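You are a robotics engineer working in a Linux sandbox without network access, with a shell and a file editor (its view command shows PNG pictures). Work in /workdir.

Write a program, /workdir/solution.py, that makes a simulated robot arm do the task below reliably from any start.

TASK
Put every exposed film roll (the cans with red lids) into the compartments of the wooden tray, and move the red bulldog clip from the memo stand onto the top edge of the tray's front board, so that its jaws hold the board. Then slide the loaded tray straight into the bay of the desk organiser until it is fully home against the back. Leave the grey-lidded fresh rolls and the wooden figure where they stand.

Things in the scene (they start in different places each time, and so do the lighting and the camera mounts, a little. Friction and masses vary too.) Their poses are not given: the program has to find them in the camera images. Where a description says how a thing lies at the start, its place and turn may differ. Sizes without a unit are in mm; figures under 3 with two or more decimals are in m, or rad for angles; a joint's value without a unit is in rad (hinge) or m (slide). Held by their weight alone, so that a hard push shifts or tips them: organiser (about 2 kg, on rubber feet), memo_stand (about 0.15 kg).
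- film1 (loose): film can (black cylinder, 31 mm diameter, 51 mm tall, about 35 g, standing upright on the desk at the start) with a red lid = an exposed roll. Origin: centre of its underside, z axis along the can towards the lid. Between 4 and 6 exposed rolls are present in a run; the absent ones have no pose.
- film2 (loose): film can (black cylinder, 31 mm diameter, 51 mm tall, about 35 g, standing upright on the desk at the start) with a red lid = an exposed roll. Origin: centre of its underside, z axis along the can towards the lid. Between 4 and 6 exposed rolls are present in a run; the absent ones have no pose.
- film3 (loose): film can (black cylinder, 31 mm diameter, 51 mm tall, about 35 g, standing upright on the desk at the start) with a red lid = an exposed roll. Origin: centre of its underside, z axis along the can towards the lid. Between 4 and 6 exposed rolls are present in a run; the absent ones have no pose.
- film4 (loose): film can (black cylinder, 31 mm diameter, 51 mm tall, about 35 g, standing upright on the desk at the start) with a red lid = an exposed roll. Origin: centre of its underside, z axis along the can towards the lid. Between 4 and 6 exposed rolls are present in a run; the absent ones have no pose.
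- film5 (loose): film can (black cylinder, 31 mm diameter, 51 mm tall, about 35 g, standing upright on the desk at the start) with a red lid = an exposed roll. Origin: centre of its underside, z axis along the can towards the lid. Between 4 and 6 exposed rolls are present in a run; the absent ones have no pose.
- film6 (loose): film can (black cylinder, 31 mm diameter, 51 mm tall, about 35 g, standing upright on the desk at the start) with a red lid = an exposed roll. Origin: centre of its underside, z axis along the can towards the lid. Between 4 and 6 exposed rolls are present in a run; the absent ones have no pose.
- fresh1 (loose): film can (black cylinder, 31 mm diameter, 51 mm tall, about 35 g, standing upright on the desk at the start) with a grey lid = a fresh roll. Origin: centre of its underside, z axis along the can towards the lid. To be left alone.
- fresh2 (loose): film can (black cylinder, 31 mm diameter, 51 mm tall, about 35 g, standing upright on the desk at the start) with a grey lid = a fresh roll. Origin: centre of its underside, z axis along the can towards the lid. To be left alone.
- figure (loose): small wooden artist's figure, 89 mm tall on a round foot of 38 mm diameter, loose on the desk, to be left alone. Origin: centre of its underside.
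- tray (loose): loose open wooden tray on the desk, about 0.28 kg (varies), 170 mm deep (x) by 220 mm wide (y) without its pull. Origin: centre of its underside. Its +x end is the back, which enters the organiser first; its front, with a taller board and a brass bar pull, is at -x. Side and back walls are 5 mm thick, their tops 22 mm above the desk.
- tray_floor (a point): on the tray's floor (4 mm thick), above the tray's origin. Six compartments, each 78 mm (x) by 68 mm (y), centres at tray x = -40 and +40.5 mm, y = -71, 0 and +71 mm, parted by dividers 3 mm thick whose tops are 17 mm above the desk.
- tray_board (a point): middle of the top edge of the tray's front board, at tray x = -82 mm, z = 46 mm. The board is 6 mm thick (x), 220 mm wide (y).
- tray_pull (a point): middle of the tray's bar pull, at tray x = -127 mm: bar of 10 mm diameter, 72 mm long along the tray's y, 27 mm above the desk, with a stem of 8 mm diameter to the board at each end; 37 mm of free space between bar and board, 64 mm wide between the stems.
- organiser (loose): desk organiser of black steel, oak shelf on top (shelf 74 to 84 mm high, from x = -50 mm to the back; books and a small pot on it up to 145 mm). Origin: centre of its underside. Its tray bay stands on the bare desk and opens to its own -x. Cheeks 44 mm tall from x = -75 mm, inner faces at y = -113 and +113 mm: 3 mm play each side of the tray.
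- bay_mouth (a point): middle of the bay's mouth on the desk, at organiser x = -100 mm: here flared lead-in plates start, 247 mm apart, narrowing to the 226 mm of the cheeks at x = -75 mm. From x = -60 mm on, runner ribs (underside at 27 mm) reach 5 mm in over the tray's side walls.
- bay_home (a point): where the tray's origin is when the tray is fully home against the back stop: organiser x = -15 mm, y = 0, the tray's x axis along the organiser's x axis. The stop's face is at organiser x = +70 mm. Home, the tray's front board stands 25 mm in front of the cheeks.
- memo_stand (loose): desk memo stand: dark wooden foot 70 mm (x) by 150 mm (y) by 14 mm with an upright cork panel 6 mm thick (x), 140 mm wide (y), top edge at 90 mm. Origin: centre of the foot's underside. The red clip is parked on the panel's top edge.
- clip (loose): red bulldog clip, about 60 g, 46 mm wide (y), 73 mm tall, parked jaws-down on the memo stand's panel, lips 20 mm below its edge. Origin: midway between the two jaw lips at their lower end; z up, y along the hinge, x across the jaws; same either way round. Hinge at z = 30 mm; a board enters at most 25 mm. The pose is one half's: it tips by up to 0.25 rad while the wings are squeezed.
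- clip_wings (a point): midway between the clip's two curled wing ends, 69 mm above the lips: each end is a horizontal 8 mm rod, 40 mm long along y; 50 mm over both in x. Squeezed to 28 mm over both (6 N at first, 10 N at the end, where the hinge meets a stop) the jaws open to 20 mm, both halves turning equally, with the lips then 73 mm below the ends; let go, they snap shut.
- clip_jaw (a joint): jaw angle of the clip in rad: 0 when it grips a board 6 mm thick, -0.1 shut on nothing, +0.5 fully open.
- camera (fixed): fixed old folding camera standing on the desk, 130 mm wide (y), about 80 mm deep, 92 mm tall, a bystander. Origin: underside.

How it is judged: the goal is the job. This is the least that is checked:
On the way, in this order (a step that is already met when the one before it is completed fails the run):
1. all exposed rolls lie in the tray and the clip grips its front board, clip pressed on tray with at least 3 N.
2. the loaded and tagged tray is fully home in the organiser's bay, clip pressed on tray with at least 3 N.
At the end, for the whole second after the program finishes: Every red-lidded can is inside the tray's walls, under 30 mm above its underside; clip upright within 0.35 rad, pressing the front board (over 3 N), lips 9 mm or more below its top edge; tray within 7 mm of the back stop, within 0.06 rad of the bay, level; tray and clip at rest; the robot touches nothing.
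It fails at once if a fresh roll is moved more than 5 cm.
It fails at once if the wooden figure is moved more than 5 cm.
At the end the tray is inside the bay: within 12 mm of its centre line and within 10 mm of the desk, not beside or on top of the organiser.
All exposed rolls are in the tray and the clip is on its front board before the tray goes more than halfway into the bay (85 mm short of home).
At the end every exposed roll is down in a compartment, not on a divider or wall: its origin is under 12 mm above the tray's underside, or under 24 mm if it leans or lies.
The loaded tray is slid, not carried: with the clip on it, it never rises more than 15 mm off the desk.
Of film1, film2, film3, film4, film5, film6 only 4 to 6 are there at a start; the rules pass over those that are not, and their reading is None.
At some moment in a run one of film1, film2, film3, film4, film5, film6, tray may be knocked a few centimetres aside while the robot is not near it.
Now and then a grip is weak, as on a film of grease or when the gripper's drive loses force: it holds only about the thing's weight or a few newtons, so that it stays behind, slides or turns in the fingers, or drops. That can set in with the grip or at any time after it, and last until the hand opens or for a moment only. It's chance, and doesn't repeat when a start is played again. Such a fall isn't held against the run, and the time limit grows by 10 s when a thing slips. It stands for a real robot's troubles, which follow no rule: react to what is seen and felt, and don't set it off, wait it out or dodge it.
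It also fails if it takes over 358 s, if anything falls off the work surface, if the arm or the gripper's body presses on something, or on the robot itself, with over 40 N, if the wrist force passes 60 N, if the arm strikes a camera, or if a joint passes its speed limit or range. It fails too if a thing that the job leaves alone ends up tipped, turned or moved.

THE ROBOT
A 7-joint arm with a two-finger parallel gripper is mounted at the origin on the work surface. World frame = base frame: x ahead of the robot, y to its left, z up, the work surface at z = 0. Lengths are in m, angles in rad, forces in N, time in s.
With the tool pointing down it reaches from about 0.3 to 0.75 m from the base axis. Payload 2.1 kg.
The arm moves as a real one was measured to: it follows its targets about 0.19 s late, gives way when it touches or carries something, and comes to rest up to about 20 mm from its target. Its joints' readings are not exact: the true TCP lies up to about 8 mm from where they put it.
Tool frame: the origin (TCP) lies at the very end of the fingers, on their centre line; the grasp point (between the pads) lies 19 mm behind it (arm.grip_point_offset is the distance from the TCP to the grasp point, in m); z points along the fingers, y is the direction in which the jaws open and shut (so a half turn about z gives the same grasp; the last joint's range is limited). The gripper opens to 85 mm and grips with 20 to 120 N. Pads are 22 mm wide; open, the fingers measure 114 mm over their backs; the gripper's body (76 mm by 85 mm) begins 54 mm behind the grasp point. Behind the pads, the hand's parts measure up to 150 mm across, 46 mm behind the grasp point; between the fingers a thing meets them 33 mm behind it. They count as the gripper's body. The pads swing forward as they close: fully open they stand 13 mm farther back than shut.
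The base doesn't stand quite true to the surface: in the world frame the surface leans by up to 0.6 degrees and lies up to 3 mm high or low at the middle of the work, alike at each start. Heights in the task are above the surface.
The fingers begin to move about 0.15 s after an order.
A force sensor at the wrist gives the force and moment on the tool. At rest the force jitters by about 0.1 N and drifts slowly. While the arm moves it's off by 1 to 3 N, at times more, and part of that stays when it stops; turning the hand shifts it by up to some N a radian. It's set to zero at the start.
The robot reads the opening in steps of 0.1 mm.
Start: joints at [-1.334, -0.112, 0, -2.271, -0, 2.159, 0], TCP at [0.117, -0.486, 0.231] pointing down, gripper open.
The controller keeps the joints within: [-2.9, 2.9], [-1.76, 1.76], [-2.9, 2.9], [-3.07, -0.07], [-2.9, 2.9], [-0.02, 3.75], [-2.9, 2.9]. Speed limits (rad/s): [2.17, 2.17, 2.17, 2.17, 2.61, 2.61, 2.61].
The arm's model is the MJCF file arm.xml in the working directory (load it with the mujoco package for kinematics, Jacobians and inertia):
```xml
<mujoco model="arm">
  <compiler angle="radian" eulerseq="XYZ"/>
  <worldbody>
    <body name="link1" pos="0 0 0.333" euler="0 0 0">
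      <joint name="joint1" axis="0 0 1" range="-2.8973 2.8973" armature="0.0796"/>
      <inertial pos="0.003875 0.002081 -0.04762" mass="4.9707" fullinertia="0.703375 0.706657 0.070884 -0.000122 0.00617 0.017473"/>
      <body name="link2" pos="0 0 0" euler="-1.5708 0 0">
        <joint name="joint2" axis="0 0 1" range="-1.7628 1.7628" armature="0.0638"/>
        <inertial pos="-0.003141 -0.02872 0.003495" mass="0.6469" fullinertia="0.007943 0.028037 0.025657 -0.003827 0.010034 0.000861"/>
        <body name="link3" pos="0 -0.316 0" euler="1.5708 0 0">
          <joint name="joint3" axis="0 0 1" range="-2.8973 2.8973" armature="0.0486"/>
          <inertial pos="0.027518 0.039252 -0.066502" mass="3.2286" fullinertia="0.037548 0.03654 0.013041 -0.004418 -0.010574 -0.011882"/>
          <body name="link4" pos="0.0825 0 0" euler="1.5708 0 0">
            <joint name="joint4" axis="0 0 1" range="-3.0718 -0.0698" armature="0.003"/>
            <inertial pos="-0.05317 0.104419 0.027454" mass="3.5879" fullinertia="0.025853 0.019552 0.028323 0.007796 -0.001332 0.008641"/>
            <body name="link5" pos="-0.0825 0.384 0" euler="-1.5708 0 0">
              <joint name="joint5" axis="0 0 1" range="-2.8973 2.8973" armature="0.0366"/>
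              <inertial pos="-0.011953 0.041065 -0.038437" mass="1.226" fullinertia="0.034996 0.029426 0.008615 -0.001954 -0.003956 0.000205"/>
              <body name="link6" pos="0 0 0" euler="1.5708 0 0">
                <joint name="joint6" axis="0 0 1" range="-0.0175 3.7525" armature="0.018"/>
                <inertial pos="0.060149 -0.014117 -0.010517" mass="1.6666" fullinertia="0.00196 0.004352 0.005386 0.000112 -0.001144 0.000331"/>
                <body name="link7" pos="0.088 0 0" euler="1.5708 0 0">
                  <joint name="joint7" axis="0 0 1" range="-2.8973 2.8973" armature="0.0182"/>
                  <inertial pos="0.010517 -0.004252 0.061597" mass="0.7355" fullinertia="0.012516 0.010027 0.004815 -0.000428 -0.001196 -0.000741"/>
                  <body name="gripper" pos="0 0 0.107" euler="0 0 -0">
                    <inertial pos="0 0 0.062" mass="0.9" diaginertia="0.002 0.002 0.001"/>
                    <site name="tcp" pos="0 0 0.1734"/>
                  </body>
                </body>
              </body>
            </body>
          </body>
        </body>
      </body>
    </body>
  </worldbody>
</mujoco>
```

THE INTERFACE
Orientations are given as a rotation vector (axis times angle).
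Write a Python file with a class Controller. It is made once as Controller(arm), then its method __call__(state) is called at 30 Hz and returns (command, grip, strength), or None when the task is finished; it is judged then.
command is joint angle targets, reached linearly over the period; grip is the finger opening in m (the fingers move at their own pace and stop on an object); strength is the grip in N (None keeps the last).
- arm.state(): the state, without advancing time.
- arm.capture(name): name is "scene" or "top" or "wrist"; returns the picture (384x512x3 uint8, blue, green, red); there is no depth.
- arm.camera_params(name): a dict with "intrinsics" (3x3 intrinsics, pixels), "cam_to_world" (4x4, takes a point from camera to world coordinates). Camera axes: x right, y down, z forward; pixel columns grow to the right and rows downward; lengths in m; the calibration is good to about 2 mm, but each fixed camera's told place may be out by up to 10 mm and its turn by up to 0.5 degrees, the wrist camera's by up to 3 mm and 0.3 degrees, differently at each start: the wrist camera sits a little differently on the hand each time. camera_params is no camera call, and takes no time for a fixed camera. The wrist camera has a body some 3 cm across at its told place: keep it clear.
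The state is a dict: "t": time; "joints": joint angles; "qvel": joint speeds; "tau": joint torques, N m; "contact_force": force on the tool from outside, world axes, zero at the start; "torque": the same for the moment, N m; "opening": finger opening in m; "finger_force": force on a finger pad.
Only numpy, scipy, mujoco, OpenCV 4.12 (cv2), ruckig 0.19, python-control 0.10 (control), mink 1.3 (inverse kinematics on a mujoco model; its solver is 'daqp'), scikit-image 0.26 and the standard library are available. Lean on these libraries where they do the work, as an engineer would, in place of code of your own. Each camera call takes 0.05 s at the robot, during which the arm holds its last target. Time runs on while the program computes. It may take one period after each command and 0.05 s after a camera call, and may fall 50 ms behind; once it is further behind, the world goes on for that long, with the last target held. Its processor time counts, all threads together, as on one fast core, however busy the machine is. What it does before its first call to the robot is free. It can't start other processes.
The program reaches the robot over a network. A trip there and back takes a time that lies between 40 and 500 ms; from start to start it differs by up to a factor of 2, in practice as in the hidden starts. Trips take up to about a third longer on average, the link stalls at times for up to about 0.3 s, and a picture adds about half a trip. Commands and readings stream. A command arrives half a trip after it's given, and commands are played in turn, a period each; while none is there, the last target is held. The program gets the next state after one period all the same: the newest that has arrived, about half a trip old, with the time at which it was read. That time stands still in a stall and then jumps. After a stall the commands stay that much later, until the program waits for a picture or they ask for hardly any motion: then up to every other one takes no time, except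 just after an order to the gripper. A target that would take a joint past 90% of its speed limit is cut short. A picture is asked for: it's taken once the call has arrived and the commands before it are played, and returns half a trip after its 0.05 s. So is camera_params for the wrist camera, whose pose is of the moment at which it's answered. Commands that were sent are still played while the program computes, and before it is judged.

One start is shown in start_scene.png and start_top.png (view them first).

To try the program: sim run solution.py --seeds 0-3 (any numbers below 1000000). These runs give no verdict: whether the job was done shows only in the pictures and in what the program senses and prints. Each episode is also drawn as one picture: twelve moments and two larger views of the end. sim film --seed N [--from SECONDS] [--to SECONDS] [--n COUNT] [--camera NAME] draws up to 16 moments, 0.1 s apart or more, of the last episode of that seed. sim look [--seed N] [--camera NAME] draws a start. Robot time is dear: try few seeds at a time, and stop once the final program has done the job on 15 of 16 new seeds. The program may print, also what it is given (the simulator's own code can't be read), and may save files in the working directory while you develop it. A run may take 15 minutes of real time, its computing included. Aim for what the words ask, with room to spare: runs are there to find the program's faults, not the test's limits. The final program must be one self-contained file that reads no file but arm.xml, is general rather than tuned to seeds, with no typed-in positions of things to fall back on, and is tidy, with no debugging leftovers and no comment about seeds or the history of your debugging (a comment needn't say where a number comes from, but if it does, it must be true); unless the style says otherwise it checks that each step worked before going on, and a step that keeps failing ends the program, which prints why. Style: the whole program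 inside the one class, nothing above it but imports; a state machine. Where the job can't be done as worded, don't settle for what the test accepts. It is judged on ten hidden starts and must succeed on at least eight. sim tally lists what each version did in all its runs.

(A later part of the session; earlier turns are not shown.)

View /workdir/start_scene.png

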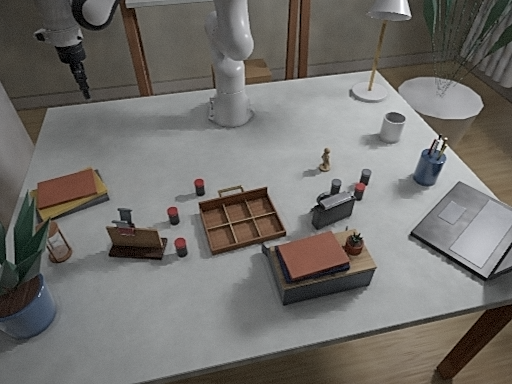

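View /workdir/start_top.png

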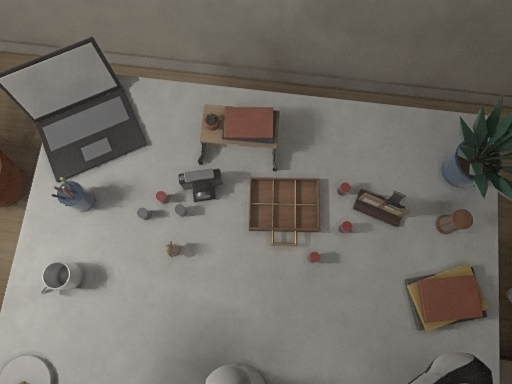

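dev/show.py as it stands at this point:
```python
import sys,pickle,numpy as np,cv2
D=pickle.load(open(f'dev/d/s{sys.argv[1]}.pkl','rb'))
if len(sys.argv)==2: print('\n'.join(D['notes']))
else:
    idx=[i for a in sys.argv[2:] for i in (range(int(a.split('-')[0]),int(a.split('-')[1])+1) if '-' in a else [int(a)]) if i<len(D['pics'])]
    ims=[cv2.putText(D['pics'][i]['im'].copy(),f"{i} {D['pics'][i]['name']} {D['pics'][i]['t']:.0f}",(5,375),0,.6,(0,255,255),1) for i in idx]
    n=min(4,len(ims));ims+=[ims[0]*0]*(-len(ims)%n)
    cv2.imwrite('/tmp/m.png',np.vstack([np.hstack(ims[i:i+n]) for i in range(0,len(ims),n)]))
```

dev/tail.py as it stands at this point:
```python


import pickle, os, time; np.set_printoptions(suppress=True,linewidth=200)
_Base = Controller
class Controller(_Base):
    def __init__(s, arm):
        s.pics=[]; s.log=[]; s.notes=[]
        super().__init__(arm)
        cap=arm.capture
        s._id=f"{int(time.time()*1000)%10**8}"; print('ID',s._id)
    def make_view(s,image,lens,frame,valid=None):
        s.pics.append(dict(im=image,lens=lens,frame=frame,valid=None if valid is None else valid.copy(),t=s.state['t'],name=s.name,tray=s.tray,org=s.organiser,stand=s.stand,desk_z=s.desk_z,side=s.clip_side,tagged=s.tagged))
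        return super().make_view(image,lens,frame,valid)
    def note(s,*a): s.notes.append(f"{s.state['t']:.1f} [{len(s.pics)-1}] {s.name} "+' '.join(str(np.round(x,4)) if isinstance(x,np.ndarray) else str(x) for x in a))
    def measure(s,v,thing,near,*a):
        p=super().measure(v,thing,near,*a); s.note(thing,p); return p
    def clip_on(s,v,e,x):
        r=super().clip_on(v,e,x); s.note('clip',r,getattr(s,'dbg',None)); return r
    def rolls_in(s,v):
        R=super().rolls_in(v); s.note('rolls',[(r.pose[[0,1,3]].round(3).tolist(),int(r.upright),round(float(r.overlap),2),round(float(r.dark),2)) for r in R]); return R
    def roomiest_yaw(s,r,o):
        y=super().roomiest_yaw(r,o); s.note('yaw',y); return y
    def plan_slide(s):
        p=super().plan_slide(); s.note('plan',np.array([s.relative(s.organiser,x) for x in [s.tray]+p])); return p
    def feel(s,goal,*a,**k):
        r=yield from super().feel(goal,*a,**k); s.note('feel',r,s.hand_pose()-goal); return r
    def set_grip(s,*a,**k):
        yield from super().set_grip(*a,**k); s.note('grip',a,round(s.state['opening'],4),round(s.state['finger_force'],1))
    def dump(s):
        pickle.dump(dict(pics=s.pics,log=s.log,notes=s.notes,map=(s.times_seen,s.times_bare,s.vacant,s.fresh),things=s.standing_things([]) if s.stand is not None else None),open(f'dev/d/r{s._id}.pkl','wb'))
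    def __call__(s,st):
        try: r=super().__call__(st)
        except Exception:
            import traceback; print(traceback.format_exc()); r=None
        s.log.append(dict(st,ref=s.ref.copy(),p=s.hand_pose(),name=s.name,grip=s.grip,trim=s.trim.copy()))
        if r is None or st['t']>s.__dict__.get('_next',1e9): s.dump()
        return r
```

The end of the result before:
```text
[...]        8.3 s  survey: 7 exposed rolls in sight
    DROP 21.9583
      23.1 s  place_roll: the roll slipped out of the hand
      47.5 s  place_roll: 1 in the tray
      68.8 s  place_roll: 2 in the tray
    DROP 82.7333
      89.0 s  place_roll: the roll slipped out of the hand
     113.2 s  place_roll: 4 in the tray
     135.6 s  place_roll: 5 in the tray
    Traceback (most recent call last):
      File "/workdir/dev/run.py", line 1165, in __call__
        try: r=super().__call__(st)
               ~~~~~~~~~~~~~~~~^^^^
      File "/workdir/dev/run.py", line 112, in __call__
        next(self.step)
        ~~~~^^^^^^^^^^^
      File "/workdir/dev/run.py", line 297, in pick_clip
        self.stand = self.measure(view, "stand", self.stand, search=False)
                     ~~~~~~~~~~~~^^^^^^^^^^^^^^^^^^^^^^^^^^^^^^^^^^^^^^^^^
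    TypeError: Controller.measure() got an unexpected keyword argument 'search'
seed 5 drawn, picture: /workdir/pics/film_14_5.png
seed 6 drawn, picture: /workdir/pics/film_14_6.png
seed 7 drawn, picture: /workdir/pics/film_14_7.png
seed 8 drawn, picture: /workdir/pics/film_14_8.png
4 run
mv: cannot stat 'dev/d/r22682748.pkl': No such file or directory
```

```bash
cd /workdir; wc -l solution.py; sed -i 's/near,\*a):/near,*a,**k):/; s/near,\*a);/near,*a,**k);/; s/s._id=f"{int(time.time()\*1000)%10\*\*8}"/s._id=os.urandom(4).hex()/' dev/tail.py; python dev/show.py 6 | cut -c1-330; python dev/show.py 6 6-25
```

View /tmp/m.png

```text
1133 solution.py
1.0 [-1] calibrate grip (0.0,) 0.0 0.0
5.1 [2] survey tray [0.5837 0.0685 0.0044 0.1025]
6.8 [3] survey organiser [ 0.7716  0.0362  0.0031 -0.0679]
8.0 [4] survey organiser [ 0.7713  0.036   0.0021 -0.0701]
10.4 [5] find_roll rolls [([0.473, 0.333, 0.0], 1, 0.93, 0.84), ([0.552, 0.263, 0.0], 1, 0.98, 0.98), ([0.532, 0.386, 0.0], 1, 0.9, 0.85)]
10.4 [5] pick_roll yaw 0.29411671940120065
11.9 [6] pick_roll rolls [([0.474, 0.333, 0.0], 1, 0.95, 0.84), ([0.553, 0.263, 0.0], 1, 0.97, 0.97), ([0.533, 0.387, 0.0], 1, 0.92, 0.89)]
15.6 [6] pick_roll feel False [ 0.0009  0.0003  0.0006 -0.0002]
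16.3 [6] pick_roll grip (0.0, 40.0, None) 0.0297 39.5
20.2 [6] place_roll grip (0.05,) 0.05 0.0
21.4 [7] find_roll rolls [([0.638, 0.065, 0.138], 0, 0.46, 0.85)]
23.6 [8] find_roll rolls [([0.473, 0.332, 0.0], 1, 0.98, 0.98), ([0.532, 0.386, 0.0], 1, 0.93, 0.79)]
23.6 [8] pick_roll yaw 0.31231551928351
25.2 [9] pick_roll rolls [([0.474, 0.333, 0.0], 1, 0.96, 0.96)]
28.7 [9] pick_roll feel False [0.0006 0.0003 0.0005 0.0023]
29.4 [9] pick_roll grip (0.0, 40.0, None) 0.0298 39.6
33.3 [10] place_roll tray [0.5838 0.0687 0.0038 0.1015]
33.3 [10] place_roll rolls []
36.5 [10] place_roll feel True [ 0.0001 -0.0002  0.0419  0.0008]
37.2 [10] place_roll grip (0.043,) 0.0431 0.0
39.9 [11] place_roll tray [0.5839 0.0686 0.0039 0.1027]
39.9 [11] place_roll rolls [([0.623, 0.139, -1.682], 0, 0.83, 0.67)]
42.6 [12] find_roll rolls [([0.53, 0.386, 0.0], 1, 0.97, 0.97)]
42.6 [12] pick_roll yaw 0.12882367846597753
44.6 [13] pick_roll rolls [([0.531, 0.386, 0.0], 1, 0.97, 0.97)]
48.2 [13] pick_roll feel False [ 0.0008  0.0002  0.0002 -0.0007]
48.8 [13] pick_roll grip (0.0, 40.0, None) 0.0298 39.5
53.0 [14] place_roll tray [0.5838 0.0687 0.0037 0.1046]
53.0 [14] place_roll rolls []
55.5 [14] place_roll feel True [ 0.0011 -0.0006  0.0462 -0.0031]
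56.2 [14] place_roll grip (0.043,) 0.0431 0.0
58.5 [15] place_roll tray [0.5834 0.0685 0.0027 0.105 ]
58.5 [15] place_roll rolls [([0.625, 0.139, -1.732], 0, 0.84, 0.66), ([0.631, 0.068, 0.0], 1, 0.62, 0.77)]
61.2 [16] find_roll rolls [([0.506, -0.287, 0.0], 1, 0.97, 0.97)]
61.2 [16] pick_roll yaw 1.3848370342674738
64.3 [17] pick_roll rolls [([0.374, -0.331, 0.0], 1, 0.95, 0.89), ([0.506, -0.286, 0.0], 1, 0.94, 0.94)]
67.7 [17] pick_roll feel False [ 0.0001 -0.0002 -0.001  -0.0013]
68.4 [17] pick_roll grip (0.0, 40.0, None) 0.0298 39.5
72.7 [18] place_roll tray [0.5837 0.0687 0.0034 0.1041]
72.7 [18] place_roll rolls []
77.7 [18] place_roll feel False [-0.     -0.      0.0016  0.0019]
78.6 [18] place_roll grip (0.04,) 0.04 0.0
81.1 [19] find_roll rolls [([0.572, 0.014, -3.092], 0, 0.49, 0.91), ([0.627, 0.069, 0.0], 1, 0.8, 0.8)]
82.7 [20] find_roll rolls [([0.574, 0.013, 3.148], 0, 0.75, 0.95), ([0.617, 0.141, -1.432], 0, 0.74, 0.64), ([0.634, 0.071, 0.0], 1, 0.64, 0.62)]
82.7 [20] pick_roll yaw 0.0068146928204084745
84.2 [21] pick_roll rolls [([0.576, 0.012, 3.098], 0, 0.66, 0.98)]
89.2 [21] pick_roll feel False [-0.0014  0.0004  0.0009  0.0001]
89.9 [21] pick_roll grip (0.0, 40.0, None) 0.0303 47.1
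93.4 [22] place_roll tray [ 0.5902  0.0568  0.0035 -0.0299]
93.4 [22] place_roll rolls []
97.9 [22] place_roll feel True [-0.0007 -0.0002  0.0107  0.0009]
98.5 [22] place_roll grip (0.043,) 0.0428 5.1
101.3 [23] place_roll tray [ 0.5896  0.0536  0.0037 -0.0376]
101.3 [23] place_roll rolls [([0.622, 0.118, -1.792], 0, 0.8, 0.63), ([0.633, -0.018, -3.142], 0, 0.84, 0.98)]
104.2 [24] find_roll rolls [([0.375, -0.333, 0.0], 1, 0.97, 0.97)]
104.2 [24] pick_roll yaw -0.3750188724493627
105.9 [25] pick_roll rolls [([0.376, -0.333, 0.0], 1, 0.95, 0.95)]
109.5 [25] pick_roll feel False [-0.0006 -0.0003 -0.0013 -0.0018]
110.1 [25] pick_roll grip (0.0, 40.0, None) 0.0298 39.5
114.5 [26] place_roll tray [ 0.5897  0.0536  0.0035 -0.0365]
114.5 [26] place_roll rolls [([0.633, -0.018, -3.142], 0, 0.82, 0.98)]
117.7 [26] place_roll feel True [ 0.0016 -0.0005  0.0404 -0.0016]
118.4 [26] place_roll grip (0.043,) 0.0431 0.0
121.1 [27] place_roll tray [ 0.5898  0.0536  0.0039 -0.0359]
121.1 [27] place_roll rolls [([0.633, -0.017, 3.148], 0, 0.83, 0.98)]
124.3 [28] find_roll rolls []
131.6 [30] count_rolls tray [ 0.5898  0.0536  0.0043 -0.0363]
131.6 [30] count_rolls rolls [([0.633, -0.018, -3.142], 0, 0.83, 0.98)]
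133.5 [31] find_roll rolls [([0.632, -0.016, -3.092], 0, 0.89, 0.97), ([0.645, 0.028, 0.188], 0, 0.38, 0.89)]
135.3 [32] find_roll rolls [([0.631, -0.017, -3.142], 0, 0.72, 0.9), ([0.643, 0.036, -0.122], 0, 0.65, 0.93)]
137.1 [33] find_roll rolls [([0.633, -0.017, -3.142], 0, 0.85, 0.99), ([0.646, 0.04, -0.332], 0, 0.46, 0.92)]
139.2 [34] find_roll rolls [([0.63, -0.016, 3.148], 0, 0.73, 0.91), ([0.642, 0.033, -0.022], 0, 0.6, 0.93)]
145.4 [36] count_rolls tray [ 0.5897  0.0536  0.004  -0.0361]
145.4 [36] count_rolls rolls [([0.633, -0.017, -3.092], 0, 0.83, 0.98)]
148.6 [37] search_rolls rolls []
151.0 [38] search_rolls rolls []
153.8 [39] search_rolls rolls [([0.632, -0.017, -3.092], 0, 0.71, 0.9), ([0.643, 0.035, -0.122], 0, 0.65, 0.93)]
156.7 [40] search_rolls rolls [([0.611, 0.061, 1.848], 0, 0.53, 0.79), ([0.65, 0.059, 1.438], 0, 0.41, 0.75)]
159.1 [41] search_rolls rolls []
161.2 [42] search_rolls rolls []
163.9 [43] search_rolls rolls []
```

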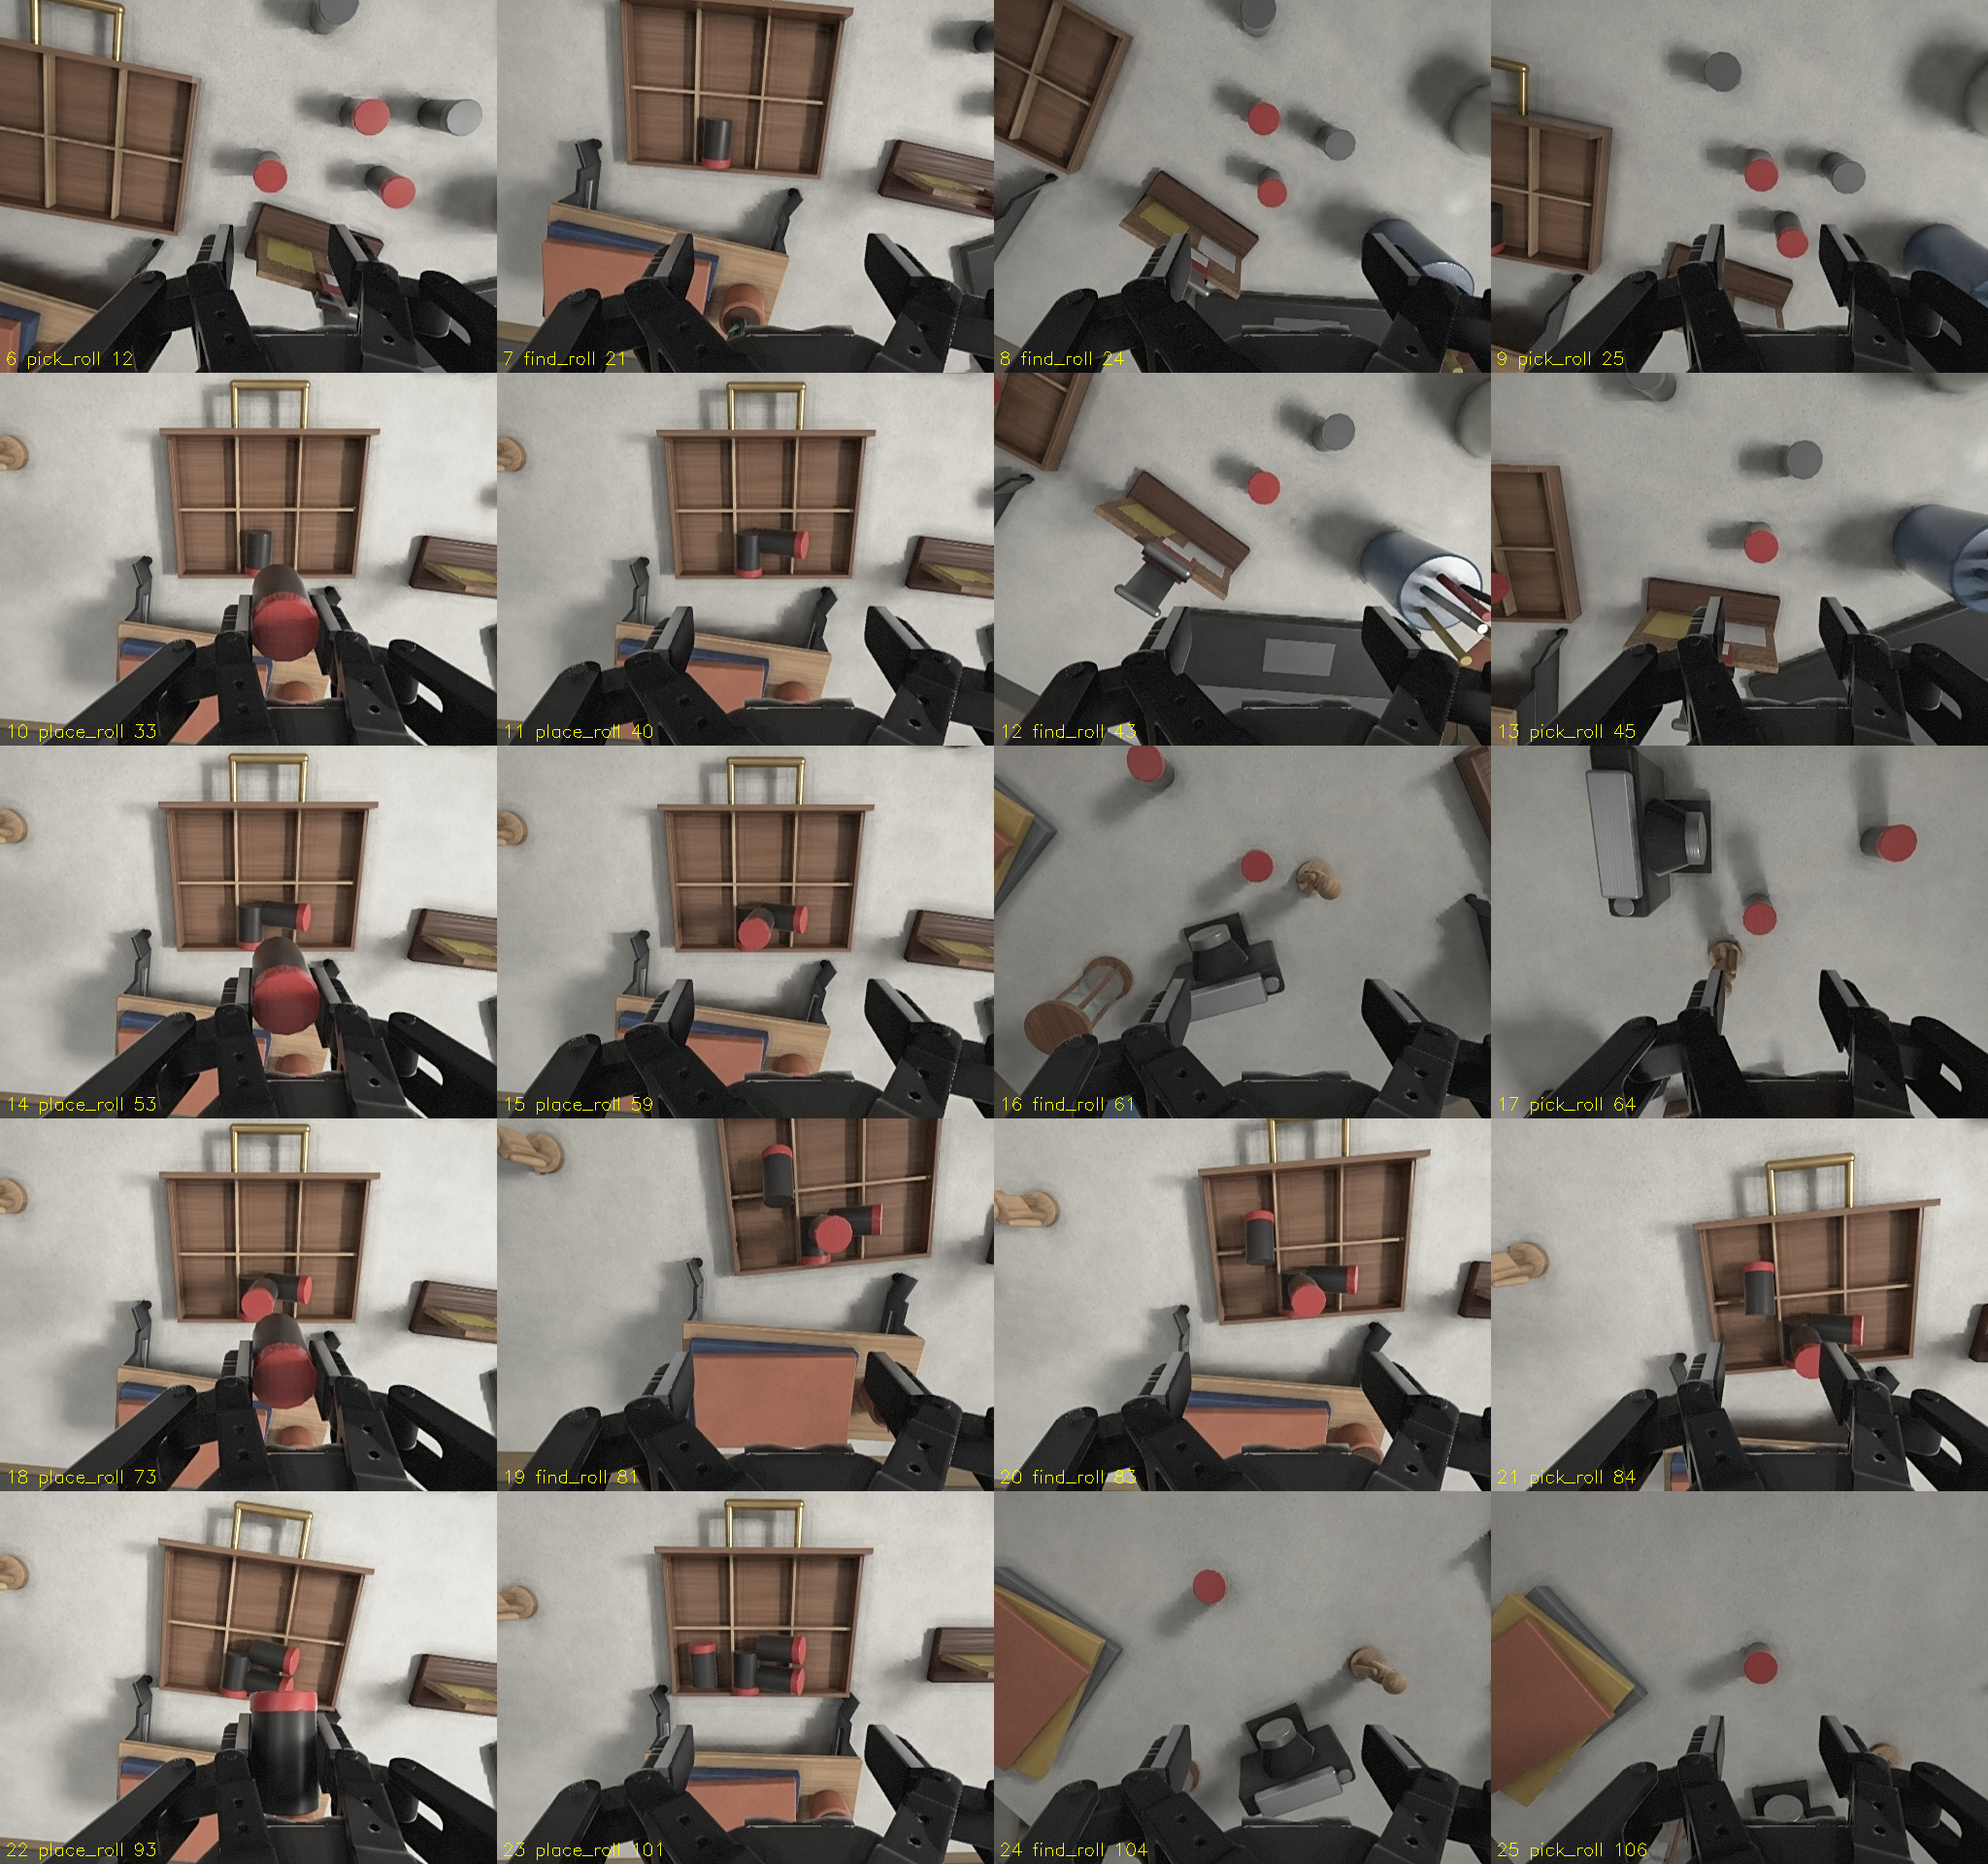

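```bash
cd /workdir; mv dev/d/s6.pkl dev/d/s907.pkl; cp dev/d/s5.pkl dev/d/s905.pkl; cp dev/d/s8.pkl dev/d/s908.pkl; for s in 5 8; do python dev/show.py $s | grep -E "rolls|feel"| cut -c1-250; done; python dev/show.py 8 7-10 19-23 ; cp /tmp/m.png /tmp/m2.png; python dev/show.py 5 7 8 11 18-22
```

View /tmp/m2.png

View /tmp/m.png

```text
10.9 [5] find_roll rolls [([0.41, 0.164, 0.0], 1, 0.96, 0.96), ([0.399, 0.334, 0.0], 1, 0.92, 0.95)]
12.9 [6] pick_roll rolls [([0.398, 0.337, 0.0], 1, 0.93, 0.93), ([0.41, 0.166, 0.0], 1, 0.95, 0.95)]
16.5 [6] pick_roll feel False [-0.0002 -0.0008 -0.001   0.0009]
22.9 [7] find_roll rolls [([0.525, -0.04, 1.228], 0, 0.71, 0.94)]
25.8 [8] find_roll rolls [([0.425, -0.375, 0.0], 1, 0.95, 0.95)]
27.5 [9] pick_roll rolls [([0.425, -0.377, 0.0], 1, 0.93, 0.93)]
31.1 [9] pick_roll feel False [ 0.0012  0.0001  0.0003 -0.    ]
36.1 [10] place_roll rolls [([0.529, -0.039, 1.328], 0, 0.67, 0.92)]
41.1 [10] place_roll feel True [-0.0001 -0.0004  0.0126 -0.0015]
44.4 [11] place_roll rolls [([0.526, -0.039, 1.228], 0, 0.68, 0.91), ([0.579, -0.061, 0.0], 1, 0.97, 0.3)]
47.4 [12] find_roll rolls [([0.396, 0.335, 0.0], 1, 0.97, 0.97)]
49.2 [13] pick_roll rolls [([0.397, 0.336, 0.0], 1, 0.97, 0.97)]
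53.4 [13] pick_roll feel False [ 0.001  -0.0002  0.0003  0.0005]
60.4 [15] place_roll rolls [([0.537, -0.062, 1.118], 0, 0.65, 0.9)]
65.1 [15] place_roll feel True [-0.0005  0.0009  0.0083 -0.0019]
68.4 [16] place_roll rolls [([0.538, -0.062, 1.168], 0, 0.68, 0.89), ([0.591, -0.087, 0.0], 1, 0.95, 0.32), ([0.626, -0.027, 0.0], 1, 0.97, 0.21)]
71.8 [17] find_roll rolls [([0.443, 0.449, 0.0], 1, 0.97, 0.97)]
73.7 [18] pick_roll rolls [([0.445, 0.45, 0.0], 1, 0.95, 0.95)]
77.1 [18] pick_roll feel False [-0.0004  0.0002 -0.0007 -0.0003]
82.7 [19] place_roll rolls [([0.537, -0.062, 1.118], 0, 0.66, 0.92)]
85.7 [20] find_roll rolls [([0.468, -0.106, 0.758], 0, 0.77, 0.98), ([0.535, -0.061, 1.068], 0, 0.63, 0.91), ([0.592, -0.086, 0.0], 1, 0.98, 0.98), ([0.625, -0.027, 0.0], 1, 0.97, 0.19)]
91.5 [22] count_rolls tray [ 0.556  -0.068   0.0024 -0.5168]
91.5 [22] count_rolls rolls [([0.469, -0.107, 0.808], 0, 0.8, 0.98), ([0.537, -0.062, 1.128], 0, 0.67, 0.91), ([0.625, -0.027, 0.0], 1, 0.96, 0.24), ([0.592, -0.086, 0.0], 1, 0.96, 0.96)]
11.4 [5] find_roll rolls [([0.446, -0.441, 0.0], 1, 0.96, 0.92), ([0.61, -0.341, 0.0], 1, 0.95, 0.95)]
15.0 [6] pick_roll rolls [([0.609, -0.342, 0.0], 1, 0.96, 0.96)]
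18.5 [6] pick_roll feel False [-0.0009  0.0009 -0.0006  0.0008]
25.9 [7] find_roll rolls [([0.445, -0.441, 0.0], 1, 0.96, 0.92)]
29.2 [8] find_roll rolls [([0.42, 0.22, 0.0], 1, 0.98, 0.98), ([0.42, 0.303, 0.0], 1, 0.94, 0.87)]
30.8 [9] pick_roll rolls [([0.42, 0.22, 0.0], 1, 0.97, 0.97), ([0.421, 0.303, 0.0], 1, 0.95, 0.9)]
34.3 [9] pick_roll feel False [ 0.0002 -0.0006 -0.0013 -0.0005]
39.1 [10] place_roll rolls []
43.9 [10] place_roll feel True [ 0.0009  0.0001  0.01   -0.001 ]
47.5 [11] place_roll rolls [([0.597, -0.054, 0.0], 1, 0.98, 0.52)]
50.3 [12] find_roll rolls [([0.34, -0.362, 0.0], 1, 0.97, 0.97)]
52.0 [13] pick_roll rolls [([0.34, -0.362, 0.0], 1, 0.97, 0.97)]
55.5 [13] pick_roll feel False [-0.0003  0.0005 -0.0012 -0.0021]
60.5 [14] place_roll rolls []
65.2 [14] place_roll feel True [ 0.0009 -0.0006  0.0101 -0.0008]
68.8 [15] place_roll rolls [([0.597, -0.054, 0.0], 1, 0.98, 0.51), ([0.595, 0.016, 0.0], 1, 0.95, 0.52)]
71.6 [16] find_roll rolls [([0.418, 0.303, 0.0], 1, 0.98, 0.98)]
73.2 [17] pick_roll rolls [([0.42, 0.303, 0.0], 1, 0.96, 0.96)]
76.8 [17] pick_roll feel False [-0.0003 -0.0001 -0.0011  0.0017]
81.8 [18] place_roll rolls []
86.8 [18] place_roll feel False [ 0.0011 -0.      0.0027  0.001 ]
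90.3 [19] find_roll rolls [([0.595, 0.016, 0.0], 1, 0.95, 0.55), ([0.577, -0.117, 1.688], 0, 0.65, 0.92), ([0.597, -0.048, 0.0], 1, 0.97, 0.97)]
93.1 [20] find_roll rolls [([0.448, -0.445, 0.0], 1, 0.97, 0.97)]
96.2 [21] pick_roll rolls [([0.447, -0.444, 0.0], 1, 0.94, 0.94)]
99.8 [21] pick_roll feel False [ 0.0007  0.0004 -0.0006 -0.0014]
104.9 [22] place_roll rolls [([0.576, -0.119, 1.638], 0, 0.92, 0.98)]
109.5 [22] place_roll feel True [ 0.0012 -0.0007  0.0116 -0.0023]
113.2 [23] place_roll rolls [([0.524, -0.058, 0.0], 1, 0.98, 0.98), ([0.575, -0.119, 1.638], 0, 0.93, 0.97), ([0.597, -0.049, 0.0], 1, 0.97, 0.52), ([0.595, 0.016, 0.0], 1, 0.95, 0.5)]
116.4 [24] find_roll rolls [([0.467, 0.481, 0.0], 1, 0.98, 0.98)]
118.0 [25] pick_roll rolls [([0.468, 0.481, 0.0], 1, 0.96, 0.96)]
122.3 [25] pick_roll feel False [0.0001 0.0005 0.0005 0.0009]
127.8 [26] place_roll rolls [([0.524, -0.058, 0.0], 1, 0.97, 0.97), ([0.576, -0.119, 1.638], 0, 0.91, 0.98)]
132.2 [26] place_roll feel True [-0.0003 -0.      0.0097 -0.0034]
135.6 [27] place_roll rolls [([0.518, 0.014, 0.0], 1, 0.97, 0.97), ([0.524, -0.058, 0.0], 1, 0.98, 0.98), ([0.576, -0.119, 1.648], 0, 0.92, 0.98), ([0.597, -0.048, 0.0], 1, 0.98, 0.51), ([0.595, 0.016, 0.0], 1, 0.95, 0.53)]
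139.2 [28] find_roll rolls []
146.4 [30] count_rolls tray [ 0.5549 -0.0546  0.0046  0.0464]
146.4 [30] count_rolls rolls [([0.518, 0.014, 0.0], 1, 0.97, 0.97), ([0.524, -0.058, 0.0], 1, 0.97, 0.97), ([0.576, -0.119, 1.638], 0, 0.93, 0.97), ([0.597, -0.048, 0.0], 1, 0.97, 0.49), ([0.595, 0.016, 0.0], 1, 0.96, 0.53)]
```

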